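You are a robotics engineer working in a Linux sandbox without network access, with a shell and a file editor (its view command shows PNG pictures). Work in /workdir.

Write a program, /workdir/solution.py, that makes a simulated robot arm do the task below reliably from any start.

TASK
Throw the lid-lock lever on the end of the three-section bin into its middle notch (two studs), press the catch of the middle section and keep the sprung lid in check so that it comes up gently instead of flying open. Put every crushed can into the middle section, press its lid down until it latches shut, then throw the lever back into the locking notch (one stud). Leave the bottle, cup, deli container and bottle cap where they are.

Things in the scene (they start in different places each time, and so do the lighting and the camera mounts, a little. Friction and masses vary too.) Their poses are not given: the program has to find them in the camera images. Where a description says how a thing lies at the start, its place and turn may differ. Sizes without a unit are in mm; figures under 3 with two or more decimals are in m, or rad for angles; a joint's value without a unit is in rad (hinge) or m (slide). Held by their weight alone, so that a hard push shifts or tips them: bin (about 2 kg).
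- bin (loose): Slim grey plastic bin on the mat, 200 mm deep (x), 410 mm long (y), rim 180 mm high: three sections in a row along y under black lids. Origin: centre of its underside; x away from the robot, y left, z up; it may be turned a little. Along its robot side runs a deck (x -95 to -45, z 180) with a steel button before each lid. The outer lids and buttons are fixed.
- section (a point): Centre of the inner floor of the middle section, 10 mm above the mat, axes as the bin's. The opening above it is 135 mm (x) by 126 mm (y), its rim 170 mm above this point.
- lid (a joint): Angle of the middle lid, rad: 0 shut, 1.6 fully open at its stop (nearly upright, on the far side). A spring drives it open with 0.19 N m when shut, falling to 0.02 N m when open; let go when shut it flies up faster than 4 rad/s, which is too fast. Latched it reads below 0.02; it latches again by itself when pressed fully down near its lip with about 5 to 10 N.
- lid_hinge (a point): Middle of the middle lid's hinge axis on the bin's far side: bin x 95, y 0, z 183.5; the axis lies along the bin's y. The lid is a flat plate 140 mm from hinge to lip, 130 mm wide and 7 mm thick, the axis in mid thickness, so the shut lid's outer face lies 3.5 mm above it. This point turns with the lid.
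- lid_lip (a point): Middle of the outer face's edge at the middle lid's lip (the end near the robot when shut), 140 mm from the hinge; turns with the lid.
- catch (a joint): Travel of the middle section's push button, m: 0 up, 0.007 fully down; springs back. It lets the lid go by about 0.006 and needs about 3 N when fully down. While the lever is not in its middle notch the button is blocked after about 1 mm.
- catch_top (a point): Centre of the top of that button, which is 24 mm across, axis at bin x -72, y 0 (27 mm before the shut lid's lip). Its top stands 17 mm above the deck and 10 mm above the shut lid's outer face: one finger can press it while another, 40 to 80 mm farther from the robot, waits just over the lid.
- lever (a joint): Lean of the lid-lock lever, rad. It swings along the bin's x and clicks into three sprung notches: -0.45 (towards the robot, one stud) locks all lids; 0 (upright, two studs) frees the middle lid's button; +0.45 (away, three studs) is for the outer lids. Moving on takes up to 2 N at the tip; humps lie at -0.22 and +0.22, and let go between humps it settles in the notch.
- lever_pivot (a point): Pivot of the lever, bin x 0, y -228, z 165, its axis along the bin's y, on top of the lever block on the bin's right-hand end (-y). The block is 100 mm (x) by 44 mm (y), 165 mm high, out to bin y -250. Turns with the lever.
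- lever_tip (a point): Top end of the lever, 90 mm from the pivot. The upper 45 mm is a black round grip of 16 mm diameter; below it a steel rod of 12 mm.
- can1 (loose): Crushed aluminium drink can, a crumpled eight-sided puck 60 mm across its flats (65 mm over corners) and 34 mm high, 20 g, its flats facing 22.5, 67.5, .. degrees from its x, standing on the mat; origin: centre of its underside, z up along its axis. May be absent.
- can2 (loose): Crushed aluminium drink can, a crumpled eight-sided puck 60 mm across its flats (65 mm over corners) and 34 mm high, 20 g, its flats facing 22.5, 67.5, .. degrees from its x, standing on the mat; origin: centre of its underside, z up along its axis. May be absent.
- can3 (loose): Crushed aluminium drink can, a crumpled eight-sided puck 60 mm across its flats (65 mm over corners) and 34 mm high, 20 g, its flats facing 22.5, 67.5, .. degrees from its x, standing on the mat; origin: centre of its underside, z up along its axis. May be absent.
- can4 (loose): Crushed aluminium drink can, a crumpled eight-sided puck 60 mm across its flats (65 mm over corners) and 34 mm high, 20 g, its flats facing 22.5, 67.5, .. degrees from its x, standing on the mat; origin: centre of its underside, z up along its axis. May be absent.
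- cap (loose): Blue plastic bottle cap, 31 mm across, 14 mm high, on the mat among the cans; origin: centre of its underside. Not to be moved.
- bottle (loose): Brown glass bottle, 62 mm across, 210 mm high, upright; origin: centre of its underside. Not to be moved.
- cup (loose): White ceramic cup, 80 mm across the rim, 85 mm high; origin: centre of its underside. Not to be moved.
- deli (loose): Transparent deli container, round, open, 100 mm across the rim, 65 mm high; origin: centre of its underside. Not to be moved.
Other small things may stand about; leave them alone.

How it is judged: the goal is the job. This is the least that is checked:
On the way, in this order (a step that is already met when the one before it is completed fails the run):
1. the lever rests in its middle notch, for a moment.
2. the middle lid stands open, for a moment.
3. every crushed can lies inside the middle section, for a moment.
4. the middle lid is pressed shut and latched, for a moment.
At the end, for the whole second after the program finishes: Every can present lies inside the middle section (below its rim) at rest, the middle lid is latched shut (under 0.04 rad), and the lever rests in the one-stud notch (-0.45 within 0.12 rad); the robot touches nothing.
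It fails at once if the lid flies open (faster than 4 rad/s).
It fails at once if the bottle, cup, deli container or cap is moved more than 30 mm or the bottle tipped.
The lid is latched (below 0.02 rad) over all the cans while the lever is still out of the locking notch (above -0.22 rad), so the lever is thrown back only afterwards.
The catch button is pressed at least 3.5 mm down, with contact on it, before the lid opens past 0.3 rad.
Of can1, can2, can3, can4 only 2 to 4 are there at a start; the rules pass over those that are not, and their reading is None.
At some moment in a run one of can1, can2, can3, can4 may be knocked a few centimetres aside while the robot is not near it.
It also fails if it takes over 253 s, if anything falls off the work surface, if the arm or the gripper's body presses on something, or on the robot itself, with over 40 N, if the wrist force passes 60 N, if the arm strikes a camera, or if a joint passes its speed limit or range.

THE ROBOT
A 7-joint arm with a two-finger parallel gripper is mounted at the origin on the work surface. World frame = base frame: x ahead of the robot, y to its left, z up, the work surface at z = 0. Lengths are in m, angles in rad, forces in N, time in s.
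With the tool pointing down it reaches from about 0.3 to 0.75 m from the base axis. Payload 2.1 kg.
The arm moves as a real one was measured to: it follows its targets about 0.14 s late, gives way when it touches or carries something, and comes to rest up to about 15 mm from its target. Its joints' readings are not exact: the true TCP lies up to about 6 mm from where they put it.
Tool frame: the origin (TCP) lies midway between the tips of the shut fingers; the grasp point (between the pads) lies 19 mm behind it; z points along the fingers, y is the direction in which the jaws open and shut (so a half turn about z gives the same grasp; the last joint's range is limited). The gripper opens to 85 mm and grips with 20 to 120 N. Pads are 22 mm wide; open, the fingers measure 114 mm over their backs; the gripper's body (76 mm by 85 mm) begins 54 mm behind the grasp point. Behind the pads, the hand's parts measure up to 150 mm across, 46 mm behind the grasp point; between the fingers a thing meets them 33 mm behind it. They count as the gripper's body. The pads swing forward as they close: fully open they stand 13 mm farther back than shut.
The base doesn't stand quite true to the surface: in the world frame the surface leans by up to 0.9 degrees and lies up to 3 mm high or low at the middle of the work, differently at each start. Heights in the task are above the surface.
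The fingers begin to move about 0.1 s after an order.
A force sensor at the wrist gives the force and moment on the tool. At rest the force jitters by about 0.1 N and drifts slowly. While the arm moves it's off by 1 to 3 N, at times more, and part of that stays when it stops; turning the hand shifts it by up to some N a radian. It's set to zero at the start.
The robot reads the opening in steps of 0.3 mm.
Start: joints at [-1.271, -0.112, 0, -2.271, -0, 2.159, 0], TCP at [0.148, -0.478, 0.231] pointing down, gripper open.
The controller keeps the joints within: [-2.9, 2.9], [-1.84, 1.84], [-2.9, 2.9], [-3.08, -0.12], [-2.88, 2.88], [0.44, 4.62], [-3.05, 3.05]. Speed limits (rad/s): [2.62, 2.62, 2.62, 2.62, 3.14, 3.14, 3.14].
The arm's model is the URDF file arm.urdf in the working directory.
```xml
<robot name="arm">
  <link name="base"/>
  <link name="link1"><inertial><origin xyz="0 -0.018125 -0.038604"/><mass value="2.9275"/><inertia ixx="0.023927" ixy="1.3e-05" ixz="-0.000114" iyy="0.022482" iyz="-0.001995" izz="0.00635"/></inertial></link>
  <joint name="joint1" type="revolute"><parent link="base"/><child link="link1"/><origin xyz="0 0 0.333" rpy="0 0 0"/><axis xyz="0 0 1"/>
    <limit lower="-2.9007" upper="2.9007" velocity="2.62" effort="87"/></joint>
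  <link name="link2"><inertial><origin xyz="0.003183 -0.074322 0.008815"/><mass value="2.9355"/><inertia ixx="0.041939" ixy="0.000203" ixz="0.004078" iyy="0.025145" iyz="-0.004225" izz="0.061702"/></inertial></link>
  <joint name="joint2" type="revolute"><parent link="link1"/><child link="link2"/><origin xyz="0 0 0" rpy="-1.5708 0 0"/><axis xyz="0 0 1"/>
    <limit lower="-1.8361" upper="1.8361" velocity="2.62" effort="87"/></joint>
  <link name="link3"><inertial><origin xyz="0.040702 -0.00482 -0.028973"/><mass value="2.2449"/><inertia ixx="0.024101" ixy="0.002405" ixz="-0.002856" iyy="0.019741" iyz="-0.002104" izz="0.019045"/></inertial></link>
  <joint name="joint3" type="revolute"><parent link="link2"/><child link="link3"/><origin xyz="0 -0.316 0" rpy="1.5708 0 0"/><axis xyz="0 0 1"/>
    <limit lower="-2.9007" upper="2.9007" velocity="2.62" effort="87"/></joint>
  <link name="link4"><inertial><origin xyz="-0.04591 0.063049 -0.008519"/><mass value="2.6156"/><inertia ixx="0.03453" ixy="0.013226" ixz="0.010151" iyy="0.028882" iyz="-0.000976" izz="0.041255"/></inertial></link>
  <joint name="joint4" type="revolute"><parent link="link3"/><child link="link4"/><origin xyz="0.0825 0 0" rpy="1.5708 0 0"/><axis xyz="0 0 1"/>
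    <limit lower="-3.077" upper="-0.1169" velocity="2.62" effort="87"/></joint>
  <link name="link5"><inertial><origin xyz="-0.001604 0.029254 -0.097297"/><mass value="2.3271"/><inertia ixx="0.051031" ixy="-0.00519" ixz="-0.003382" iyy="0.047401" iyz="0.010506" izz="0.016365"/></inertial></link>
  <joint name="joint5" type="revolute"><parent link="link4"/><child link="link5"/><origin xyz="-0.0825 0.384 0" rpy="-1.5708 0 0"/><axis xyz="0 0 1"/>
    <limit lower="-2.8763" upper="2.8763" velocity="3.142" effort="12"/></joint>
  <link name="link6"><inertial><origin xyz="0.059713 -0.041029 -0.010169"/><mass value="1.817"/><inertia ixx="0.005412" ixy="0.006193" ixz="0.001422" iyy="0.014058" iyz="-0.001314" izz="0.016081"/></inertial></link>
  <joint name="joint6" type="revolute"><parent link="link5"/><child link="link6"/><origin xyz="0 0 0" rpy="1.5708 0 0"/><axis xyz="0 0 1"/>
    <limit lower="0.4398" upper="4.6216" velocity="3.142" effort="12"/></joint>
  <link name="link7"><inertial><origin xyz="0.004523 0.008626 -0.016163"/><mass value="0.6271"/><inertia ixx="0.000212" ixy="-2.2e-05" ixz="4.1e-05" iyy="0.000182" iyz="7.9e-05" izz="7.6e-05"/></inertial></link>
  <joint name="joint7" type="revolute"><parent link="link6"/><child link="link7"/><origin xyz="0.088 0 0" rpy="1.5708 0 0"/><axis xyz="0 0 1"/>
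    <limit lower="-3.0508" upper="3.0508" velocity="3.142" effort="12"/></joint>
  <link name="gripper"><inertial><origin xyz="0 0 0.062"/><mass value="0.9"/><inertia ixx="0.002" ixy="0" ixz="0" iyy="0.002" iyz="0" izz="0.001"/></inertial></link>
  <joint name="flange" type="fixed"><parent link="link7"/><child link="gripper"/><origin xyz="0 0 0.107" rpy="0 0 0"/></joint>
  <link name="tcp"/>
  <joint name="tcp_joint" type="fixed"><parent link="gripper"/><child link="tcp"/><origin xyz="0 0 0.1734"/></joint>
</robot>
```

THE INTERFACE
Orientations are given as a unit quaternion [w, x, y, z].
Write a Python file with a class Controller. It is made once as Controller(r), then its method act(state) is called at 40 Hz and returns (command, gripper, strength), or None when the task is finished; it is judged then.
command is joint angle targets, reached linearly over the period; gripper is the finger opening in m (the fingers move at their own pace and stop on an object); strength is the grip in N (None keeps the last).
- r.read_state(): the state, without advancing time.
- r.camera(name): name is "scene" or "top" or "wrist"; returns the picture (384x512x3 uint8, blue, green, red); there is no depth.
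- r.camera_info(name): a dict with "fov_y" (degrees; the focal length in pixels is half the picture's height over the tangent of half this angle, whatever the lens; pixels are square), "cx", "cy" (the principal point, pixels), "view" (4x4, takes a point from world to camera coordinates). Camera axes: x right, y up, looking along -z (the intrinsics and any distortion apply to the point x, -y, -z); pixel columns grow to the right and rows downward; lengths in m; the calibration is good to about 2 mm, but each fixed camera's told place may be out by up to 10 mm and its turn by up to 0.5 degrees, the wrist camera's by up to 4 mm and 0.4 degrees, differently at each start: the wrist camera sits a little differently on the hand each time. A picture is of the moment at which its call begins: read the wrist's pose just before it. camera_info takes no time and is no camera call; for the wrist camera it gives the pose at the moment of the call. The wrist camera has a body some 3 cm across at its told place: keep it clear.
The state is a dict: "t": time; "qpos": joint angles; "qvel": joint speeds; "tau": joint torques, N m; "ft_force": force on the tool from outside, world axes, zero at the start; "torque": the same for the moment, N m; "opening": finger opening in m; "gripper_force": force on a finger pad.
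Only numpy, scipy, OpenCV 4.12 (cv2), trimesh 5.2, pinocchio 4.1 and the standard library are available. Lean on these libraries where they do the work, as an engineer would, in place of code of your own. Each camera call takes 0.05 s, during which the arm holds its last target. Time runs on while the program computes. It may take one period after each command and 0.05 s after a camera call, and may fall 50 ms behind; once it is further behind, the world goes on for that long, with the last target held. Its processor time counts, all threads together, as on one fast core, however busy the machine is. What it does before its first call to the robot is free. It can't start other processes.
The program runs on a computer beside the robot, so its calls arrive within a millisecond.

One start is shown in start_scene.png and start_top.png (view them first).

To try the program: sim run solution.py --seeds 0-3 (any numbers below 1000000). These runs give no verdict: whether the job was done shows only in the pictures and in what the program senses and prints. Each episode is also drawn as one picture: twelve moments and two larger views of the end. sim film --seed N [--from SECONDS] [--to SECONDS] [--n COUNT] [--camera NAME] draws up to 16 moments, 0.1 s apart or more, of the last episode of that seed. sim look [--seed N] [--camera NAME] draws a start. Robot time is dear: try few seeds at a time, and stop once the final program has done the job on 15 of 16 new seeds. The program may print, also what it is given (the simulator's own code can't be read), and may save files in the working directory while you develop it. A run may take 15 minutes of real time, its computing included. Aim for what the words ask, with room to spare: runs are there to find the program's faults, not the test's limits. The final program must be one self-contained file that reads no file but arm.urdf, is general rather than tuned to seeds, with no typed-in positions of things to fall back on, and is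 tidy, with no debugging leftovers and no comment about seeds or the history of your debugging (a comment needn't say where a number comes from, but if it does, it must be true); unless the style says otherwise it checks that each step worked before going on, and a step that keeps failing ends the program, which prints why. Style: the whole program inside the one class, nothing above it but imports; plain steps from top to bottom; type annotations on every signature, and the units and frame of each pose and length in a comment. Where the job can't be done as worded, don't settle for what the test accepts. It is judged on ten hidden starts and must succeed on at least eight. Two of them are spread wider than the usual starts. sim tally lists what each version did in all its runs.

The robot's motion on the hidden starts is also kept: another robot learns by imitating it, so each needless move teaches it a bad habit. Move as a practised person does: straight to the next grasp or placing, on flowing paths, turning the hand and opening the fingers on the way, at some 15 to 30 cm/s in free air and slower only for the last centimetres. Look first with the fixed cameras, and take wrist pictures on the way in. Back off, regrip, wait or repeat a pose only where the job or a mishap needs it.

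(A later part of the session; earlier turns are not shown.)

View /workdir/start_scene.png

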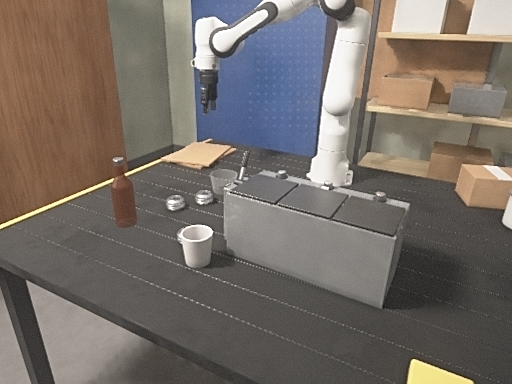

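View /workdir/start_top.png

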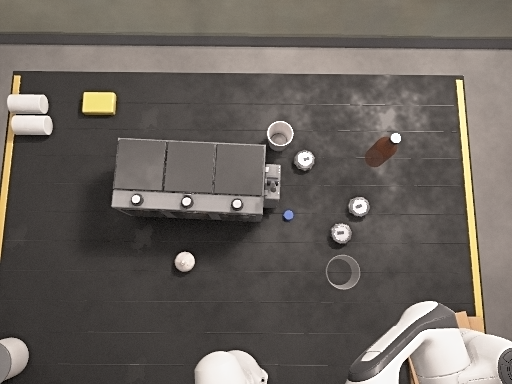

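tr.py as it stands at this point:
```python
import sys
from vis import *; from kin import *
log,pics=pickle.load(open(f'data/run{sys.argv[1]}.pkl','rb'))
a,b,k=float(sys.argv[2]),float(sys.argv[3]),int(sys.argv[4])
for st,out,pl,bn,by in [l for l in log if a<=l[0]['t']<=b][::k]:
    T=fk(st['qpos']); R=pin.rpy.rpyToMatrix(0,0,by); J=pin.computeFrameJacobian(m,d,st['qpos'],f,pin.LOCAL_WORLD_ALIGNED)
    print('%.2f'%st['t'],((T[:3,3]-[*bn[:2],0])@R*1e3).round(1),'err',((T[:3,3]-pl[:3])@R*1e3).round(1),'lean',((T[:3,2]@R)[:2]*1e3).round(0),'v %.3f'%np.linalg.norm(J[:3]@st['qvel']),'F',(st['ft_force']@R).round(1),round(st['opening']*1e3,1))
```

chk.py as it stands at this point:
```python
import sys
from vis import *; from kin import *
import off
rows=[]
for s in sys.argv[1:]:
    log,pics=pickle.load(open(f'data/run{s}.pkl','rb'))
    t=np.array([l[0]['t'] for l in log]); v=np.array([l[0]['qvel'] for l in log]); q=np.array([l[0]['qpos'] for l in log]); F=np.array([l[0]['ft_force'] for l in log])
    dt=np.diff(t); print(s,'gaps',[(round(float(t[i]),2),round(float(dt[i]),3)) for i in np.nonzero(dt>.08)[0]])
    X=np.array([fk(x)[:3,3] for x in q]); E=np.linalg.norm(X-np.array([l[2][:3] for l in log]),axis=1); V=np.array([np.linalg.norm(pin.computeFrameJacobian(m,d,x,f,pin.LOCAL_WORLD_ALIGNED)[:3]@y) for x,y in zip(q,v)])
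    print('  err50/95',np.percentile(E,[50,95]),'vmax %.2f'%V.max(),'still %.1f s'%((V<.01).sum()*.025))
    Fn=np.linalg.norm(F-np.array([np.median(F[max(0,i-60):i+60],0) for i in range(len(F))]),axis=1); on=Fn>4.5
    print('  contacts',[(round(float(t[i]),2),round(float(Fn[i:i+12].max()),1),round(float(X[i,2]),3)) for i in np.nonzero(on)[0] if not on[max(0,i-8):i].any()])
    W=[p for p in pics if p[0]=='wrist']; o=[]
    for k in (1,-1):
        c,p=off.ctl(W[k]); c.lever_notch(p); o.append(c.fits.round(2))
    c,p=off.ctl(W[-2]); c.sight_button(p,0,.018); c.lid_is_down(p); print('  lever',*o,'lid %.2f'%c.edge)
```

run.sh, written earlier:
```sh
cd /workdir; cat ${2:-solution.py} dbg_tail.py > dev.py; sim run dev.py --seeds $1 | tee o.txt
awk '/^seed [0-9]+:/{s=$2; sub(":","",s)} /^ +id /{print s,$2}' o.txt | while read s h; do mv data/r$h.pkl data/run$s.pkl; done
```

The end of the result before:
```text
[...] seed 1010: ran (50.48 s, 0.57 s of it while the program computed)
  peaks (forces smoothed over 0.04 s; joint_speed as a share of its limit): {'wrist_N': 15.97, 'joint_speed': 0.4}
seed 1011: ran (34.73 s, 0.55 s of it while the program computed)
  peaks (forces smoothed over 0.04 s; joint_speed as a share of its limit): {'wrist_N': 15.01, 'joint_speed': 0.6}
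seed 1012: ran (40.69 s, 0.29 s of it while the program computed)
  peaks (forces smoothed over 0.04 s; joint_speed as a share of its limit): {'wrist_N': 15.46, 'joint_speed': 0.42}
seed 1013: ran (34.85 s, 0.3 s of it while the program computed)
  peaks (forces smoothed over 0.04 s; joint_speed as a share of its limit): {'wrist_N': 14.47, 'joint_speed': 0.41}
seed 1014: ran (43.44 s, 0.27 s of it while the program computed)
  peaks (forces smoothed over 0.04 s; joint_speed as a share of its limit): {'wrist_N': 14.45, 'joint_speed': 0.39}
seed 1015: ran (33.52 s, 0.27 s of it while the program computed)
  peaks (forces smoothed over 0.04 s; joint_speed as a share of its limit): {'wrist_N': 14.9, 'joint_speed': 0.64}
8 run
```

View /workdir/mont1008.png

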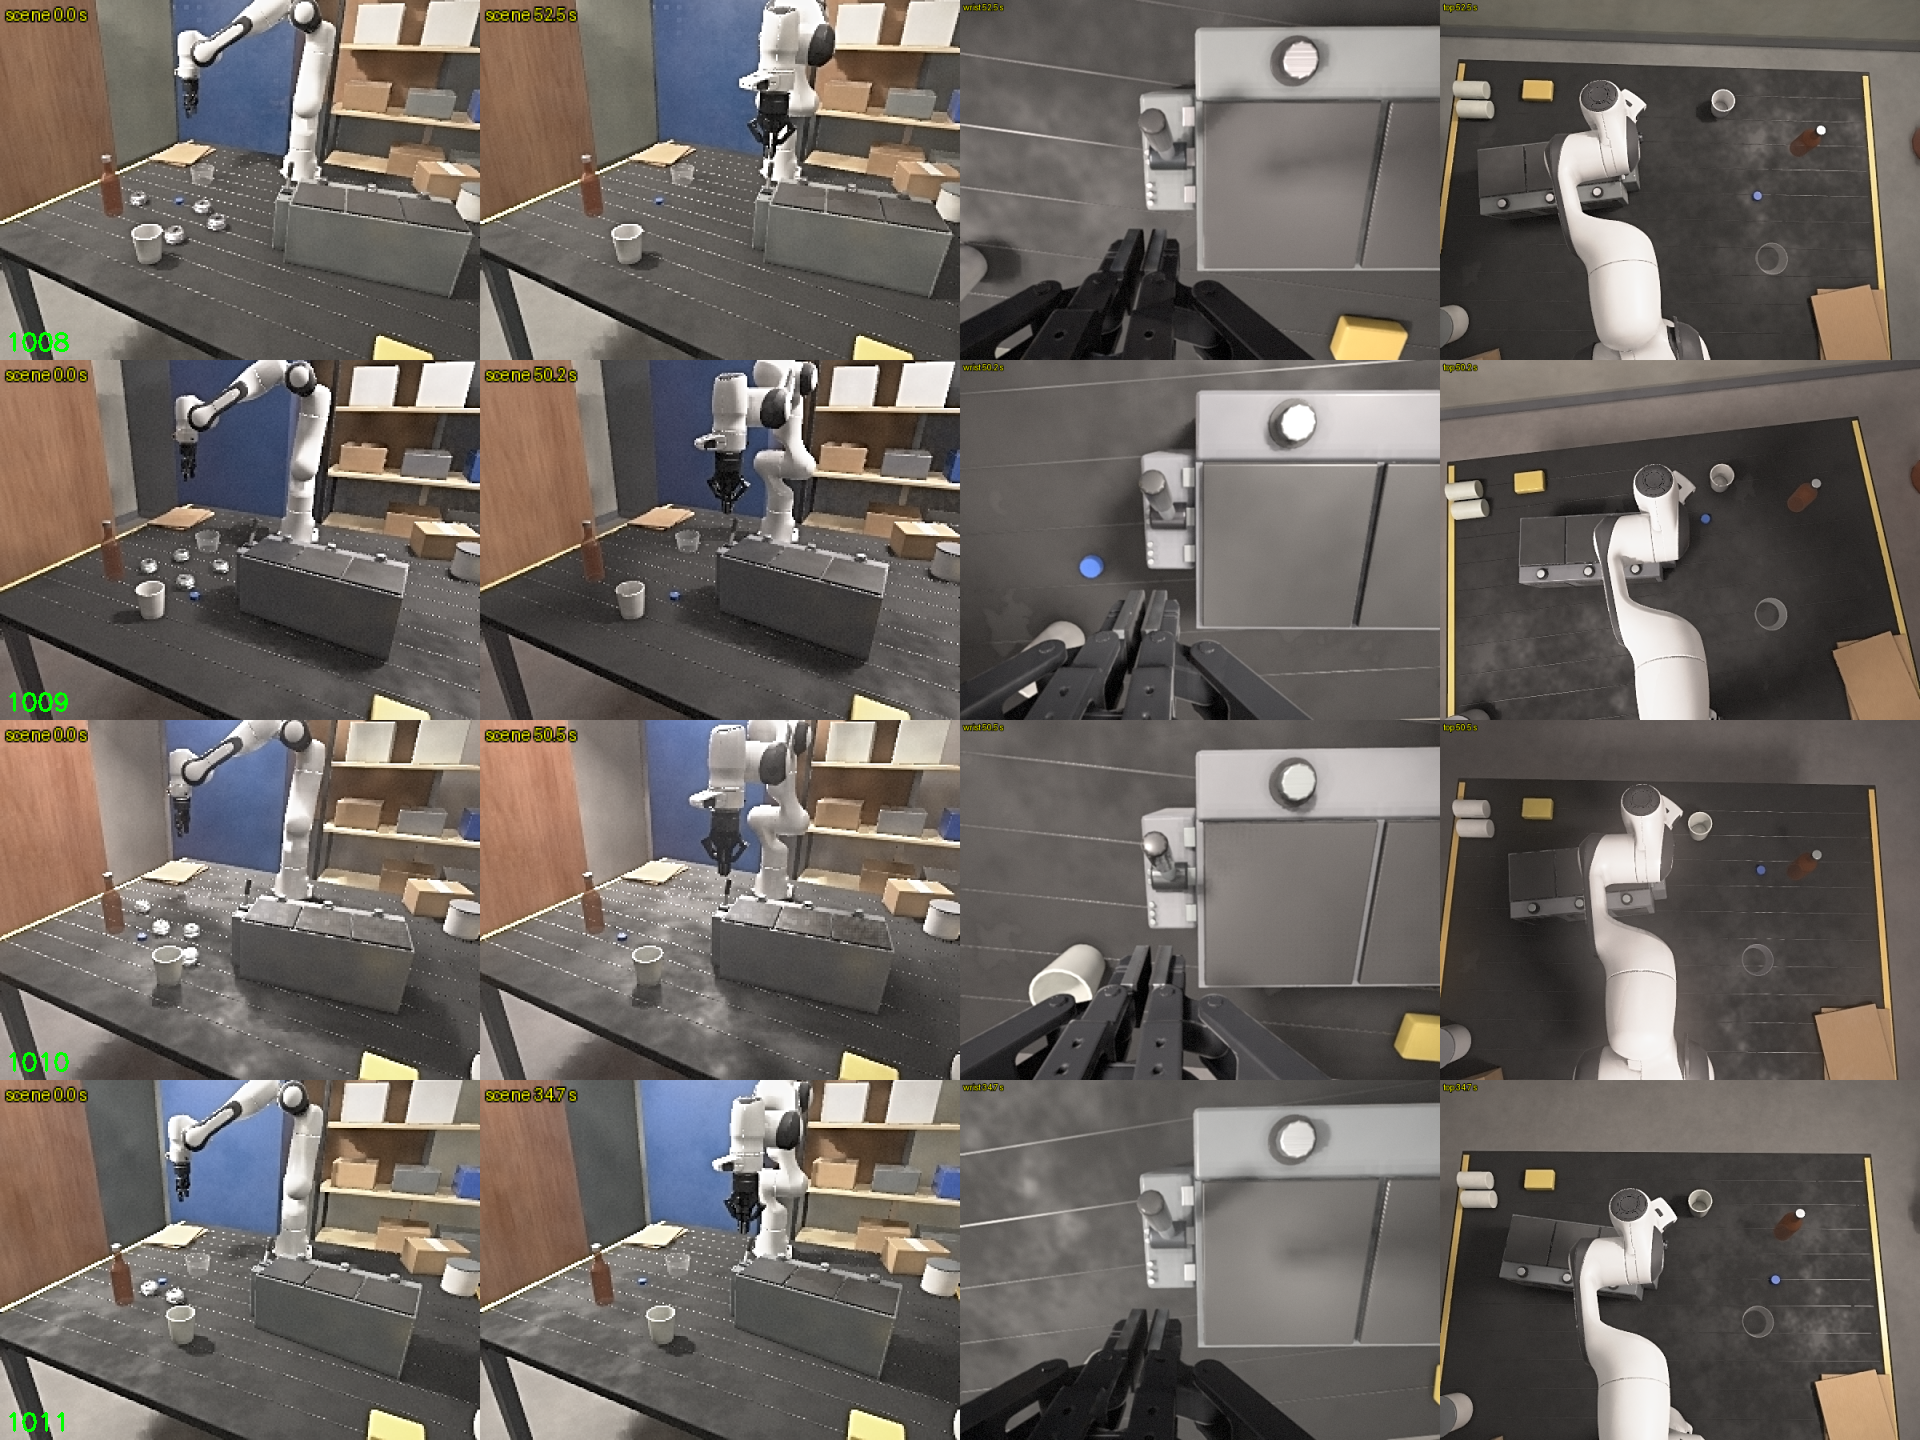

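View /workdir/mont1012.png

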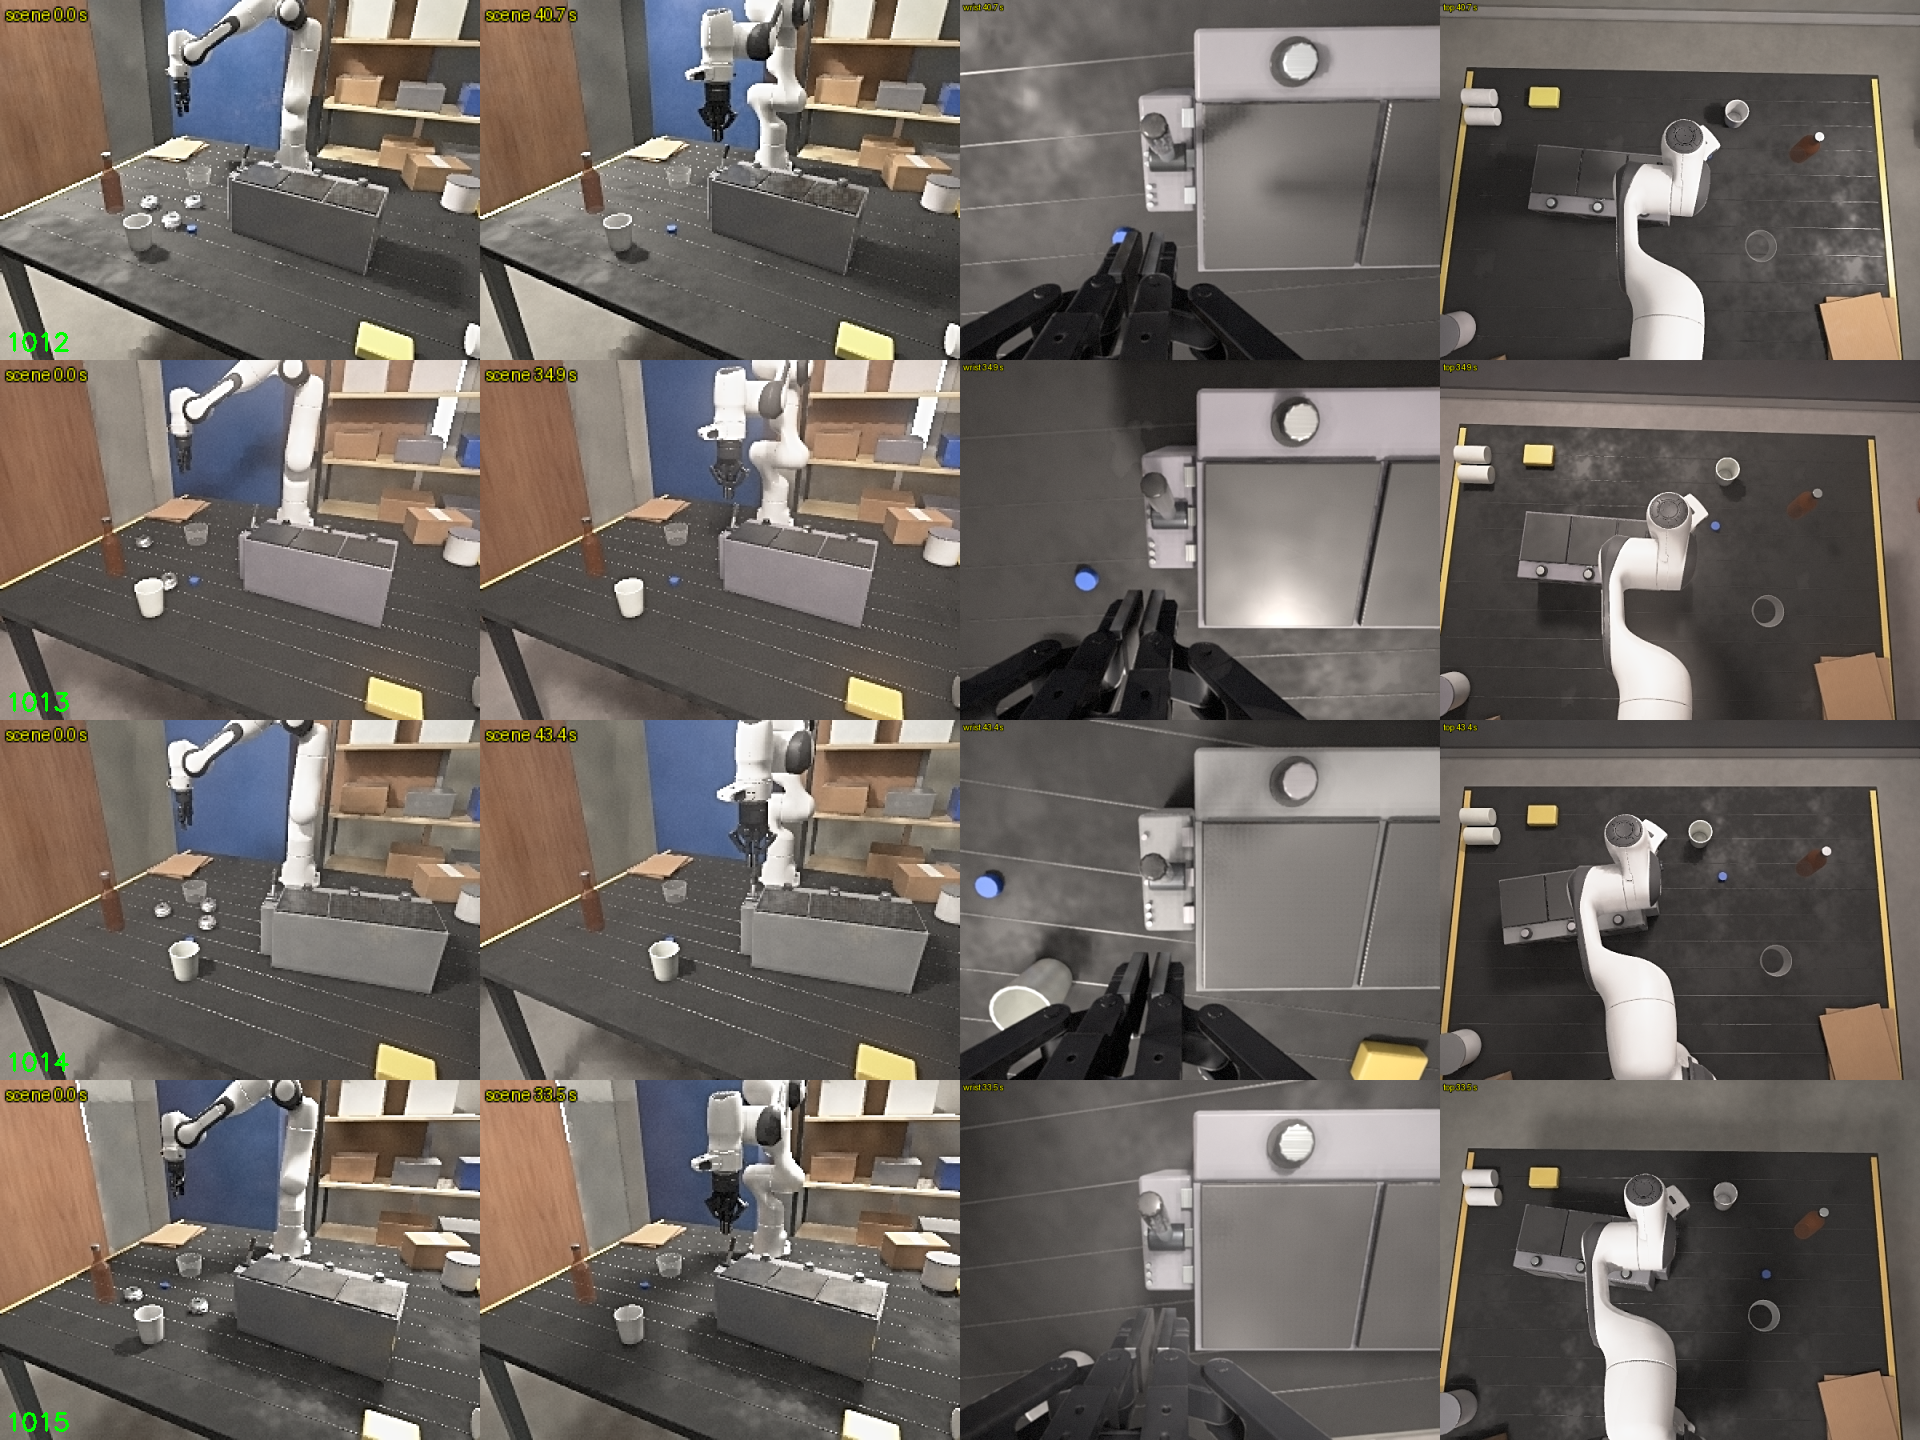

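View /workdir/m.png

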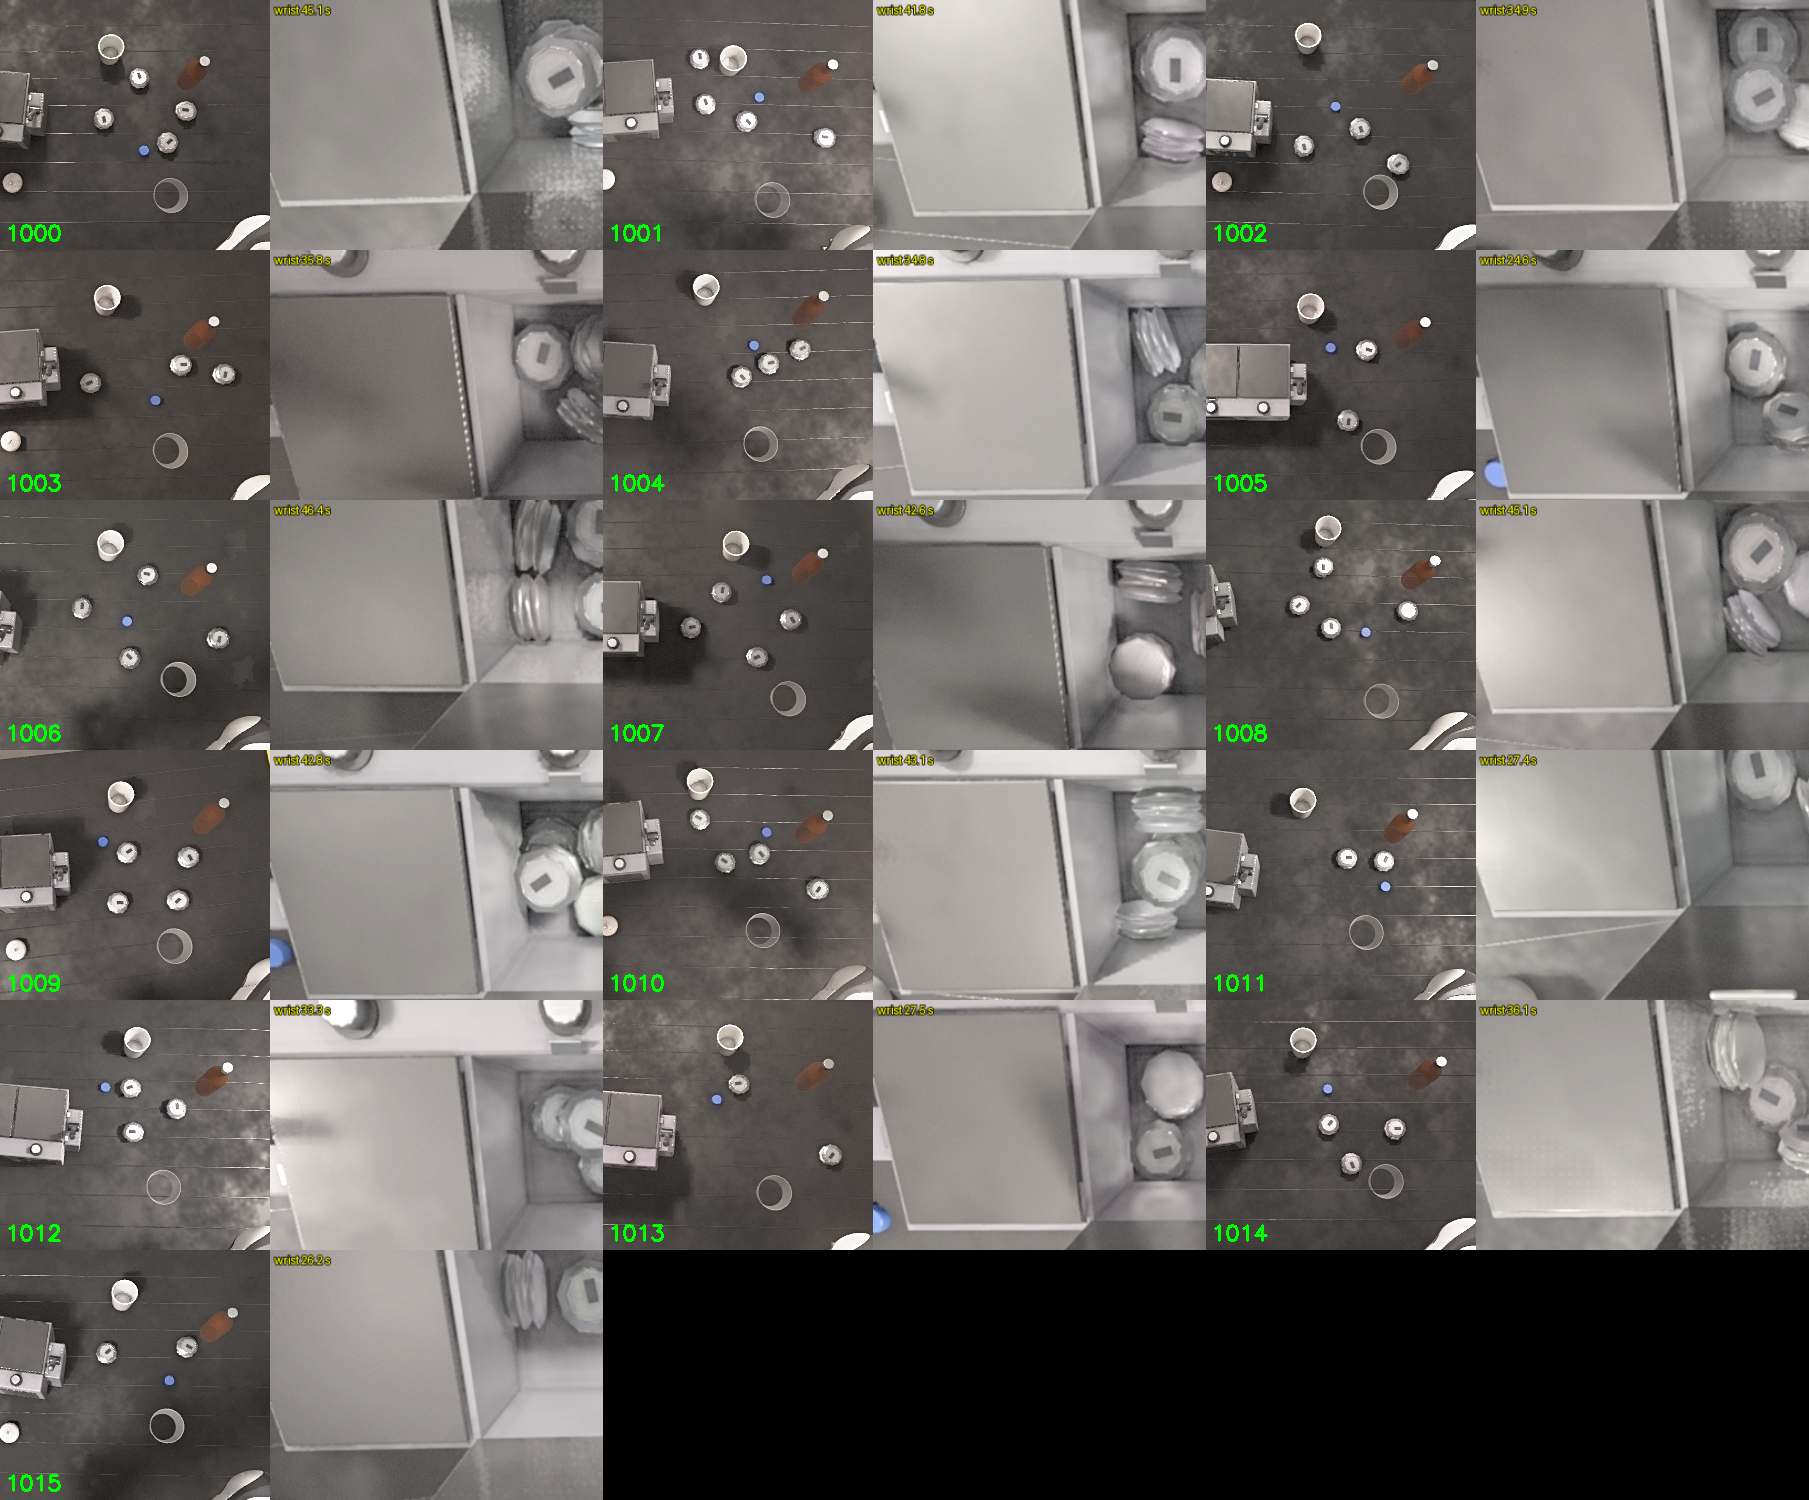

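```bash
cd /workdir; sim film --seed 1014 --from 40.6 --to 43.4 --n 16 --camera wrist; sed -i 's/^python3 tr.*//' run.sh; bash run.sh 1014 | tail -8; python3 tr.py 1014 40.4 42.5 2; python3 chk.py 1014
```

```text
picture: /workdir/pics/part_19_1014.png
    29.84   sight [[-0.001   0.0009]] [0.77 0.27]
    34.69 cans 0 moved 
    38.97 press z 0.1781 F [-1.7  0.  11.4]
    39.47   sight [[0.     0.0014]] [0.84]
    42.14 RETRY the lever would not go into the locking notch
    id -32646
seed 1014 drawn, picture: /workdir/pics/film_76_1014.png
1 run
40.42 [  19.1 -160.8  222.4] err [-1.4 -0.9  0.7] lean [ 0. -0.] v 0.234 F [-1.1  1.8  0.7] 5.0
40.47 [  21.8 -172.1  223.4] err [-1.6 -0.6  1.1] lean [ 1. -0.] v 0.233 F [-1.   2.1 -0.5] 5.0
40.52 [  24.7 -183.4  224.2] err [-1.8 -0.2  1.4] lean [ 1. -0.] v 0.233 F [0.8 1.6 0.2] 5.0
40.57 [  27.6 -194.5  224.8] err [-1.8  0.2  1.6] lean [ 1. -0.] v 0.231 F [ 0.1  1.7 -0.2] 5.0
40.62 [  30.5 -205.   225.3] err [-1.8  0.6  1.6] lean [ 1. -0.] v 0.207 F [-0.6  2.3 -0.3] 5.0
40.67 [  33.  -214.   225.6] err [-1.6  0.8  1.4] lean [ 1. -0.] v 0.168 F [0.4 0.8 0.1] 5.0
40.72 [  34.9 -220.9  225.6] err [-1.4  0.7  1.2] lean [ 1. -0.] v 0.119 F [ 1.2  0.9 -0.2] 5.0
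40.77 [  36.3 -225.3  225.5] err [-1.1  0.4  0.8] lean [ 1. -0.] v 0.065 F [ 0.1  1.  -0.5] 5.0
40.82 [  36.8 -227.6  225.2] err [-1.  -0.   0.5] lean [ 1. -0.] v 0.035 F [ 0.9  1.5 -0.9] 5.0
40.87 [  35.5 -228.3  224.8] err [-1.  -0.3  0.2] lean [-0. -0.] v 0.046 F [ 1.1  1.7 -0.3] 5.0
40.92 [  32.7 -228.3  224.3] err [-0.5 -0.3 -0.1] lean [-2. -0.] v 0.066 F [0.8 2.6 0.3] 5.0
40.97 [  29.4 -228.2  223.7] err [ 0.2 -0.2 -0.4] lean [-2. -0.] v 0.068 F [ 1.   1.9 -0. ] 5.0
41.02 [  26.  -228.2  223.2] err [ 0.8 -0.2 -0.7] lean [-2. -0.] v 0.070 F [ 0.5  2.  -0.4] 5.0
41.07 [  22.5 -228.1  222.6] err [ 1.2 -0.1 -0.9] lean [-2. -0.] v 0.072 F [ 0.4  2.3 -0.6] 5.0
41.12 [  18.8 -228.1  222.2] err [ 1.5 -0.1 -1.1] lean [-3. -0.] v 0.075 F [0.1 2.1 0. ] 5.0
41.17 [  15.7 -228.   222. ] err [ 2.5  0.  -1. ] lean [ 0. -0.] v 0.021 F [ 4.6  2.  -0.6] 5.0
41.22 [  14.8 -228.   222.5] err [ 5.6  0.  -0.2] lean [ 9. -1.] v 0.025 F [ 5.   1.5 -1.4] 5.0
41.27 [  13.5 -228.   222.8] err [8.2 0.  0.3] lean [16. -1.] v 0.038 F [ 5.3  1.7 -1.6] 5.0
41.32 [  10.8 -228.   222.7] err [9.5 0.  0.6] lean [19. -1.] v 0.067 F [ 4.6  1.4 -2. ] 5.0
41.37 [   7.  -228.   222.4] err [9.5 0.  0.5] lean [17. -1.] v 0.067 F [2.1 1.7 1.5] 5.0
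41.42 [   4.4 -228.   222.6] err [9.  0.  0.8] lean [16. -1.] v 0.040 F [ 1.3  2.  -0.2] 5.0
41.47 [   2.7 -228.   222.5] err [7.7 0.  0.8] lean [14. -1.] v 0.035 F [1.6 1.7 0.3] 5.0
41.52 [   0.9 -227.9  222.3] err [5.9 0.1 0.5] lean [ 9. -1.] v 0.036 F [ 1.3  2.3 -0.1] 5.0
41.57 [  -0.6 -227.9  222.6] err [ 3.8  0.1 -0.1] lean [ 3. -0.] v 0.033 F [ 0.8  2.2 -1.5] 5.0
41.62 [  -1.4 -227.9  224.4] err [ 1.3  0.1 -1.1] lean [-4. -0.] v 0.061 F [-0.3  2.6 -1.6] 5.0
41.67 [  -0.9 -227.9  228.7] err [-1.2  0.1 -1.8] lean [-8. -0.] v 0.116 F [-0.6  3.7 -1.8] 5.0
41.72 [   1.3 -228.   235.5] err [-3.2  0.  -2.2] lean [-11.  -0.] v 0.169 F [-0.6  2.3 -0.5] 5.0
41.77 [   4.8 -228.   244.1] err [-4.8 -0.  -2. ] lean [-11.  -0.] v 0.198 F [-0.5  1.9  0.2] 5.0
41.82 [   8.9 -228.1  253.1] err [-5.8 -0.1 -1.5] lean [-10.  -0.] v 0.195 F [0.1 1.3 2.5] 5.0
41.87 [  12.8 -228.2  261.2] err [-6.3 -0.2 -0.7] lean [-8. -0.] v 0.164 F [-0.3  1.4  0.7] 5.0
41.92 [  16.  -228.2  267.5] err [-6.4 -0.2  0.2] lean [-6. -0.] v 0.115 F [0.4 0.9 1.4] 5.0
41.97 [  18.1 -228.3  271.5] err [-6.2 -0.3  1. ] lean [-5. -0.] v 0.062 F [0.7 1.8 0.5] 5.0
42.02 [  19.2 -228.3  273.2] err [-5.7 -0.3  1.6] lean [-3. -0.] v 0.024 F [0.4 2.2 0.3] 5.0
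42.07 [  19.6 -228.3  273.7] err [-5.4 -0.3  2. ] lean [-3. -0.] v 0.002 F [0.1 2.3 0.5] 5.0
42.17 [  19.6 -228.3  273.7] err [-5.4 -0.3  1.9] lean [-3. -0.] v 0.001 F [ 0.2  2.6 -0. ] 5.0
42.22 [  19.6 -228.3  273.7] err [-5.4 -0.3  1.9] lean [-3. -0.] v 0.001 F [ 0.2  2.3 -0.2] 5.0
42.27 [  19.7 -228.3  273.5] err [-5.4 -0.3  1.8] lean [-3. -0.] v 0.013 F [-0.4  2.1  0.4] 5.0
42.32 [  20.5 -228.3  272.1] err [-4.8 -0.3  1.6] lean [-2. -0.] v 0.053 F [-0.8  2.5  1.3] 5.0
42.37 [  22.4 -228.3  268.6] err [-3.8 -0.3  1.4] lean [-1. -0.] v 0.107 F [-0.6  2.7  2. ] 5.0
42.42 [  25.1 -228.3  262.5] err [-2.8 -0.3  1.2] lean [-1. -0.] v 0.160 F [-0.2  3.4  2.5] 5.0
42.47 [  28.3 -228.4  254.2] err [-1.7 -0.4  0.9] lean [-1. -0.] v 0.192 F [-0.3  1.9  1.2] 5.0
1014 gaps [(0.03, 0.317)]
  err50/95 [0.001 0.006] vmax 0.33 still 3.4 s
  contacts [(4.17, 5.6, 0.217), (7.19, 11.1, 0.184), (22.49, 21.1, 0.005), (30.59, 28.1, 0.005), (38.59, 9.1, 0.182), (41.19, 5.8, 0.222)]
  lever [0.19 0.71 0.13] [0.56 0.31 0.07] lid 0.00
```

View /workdir/pics/part_19_1014.png

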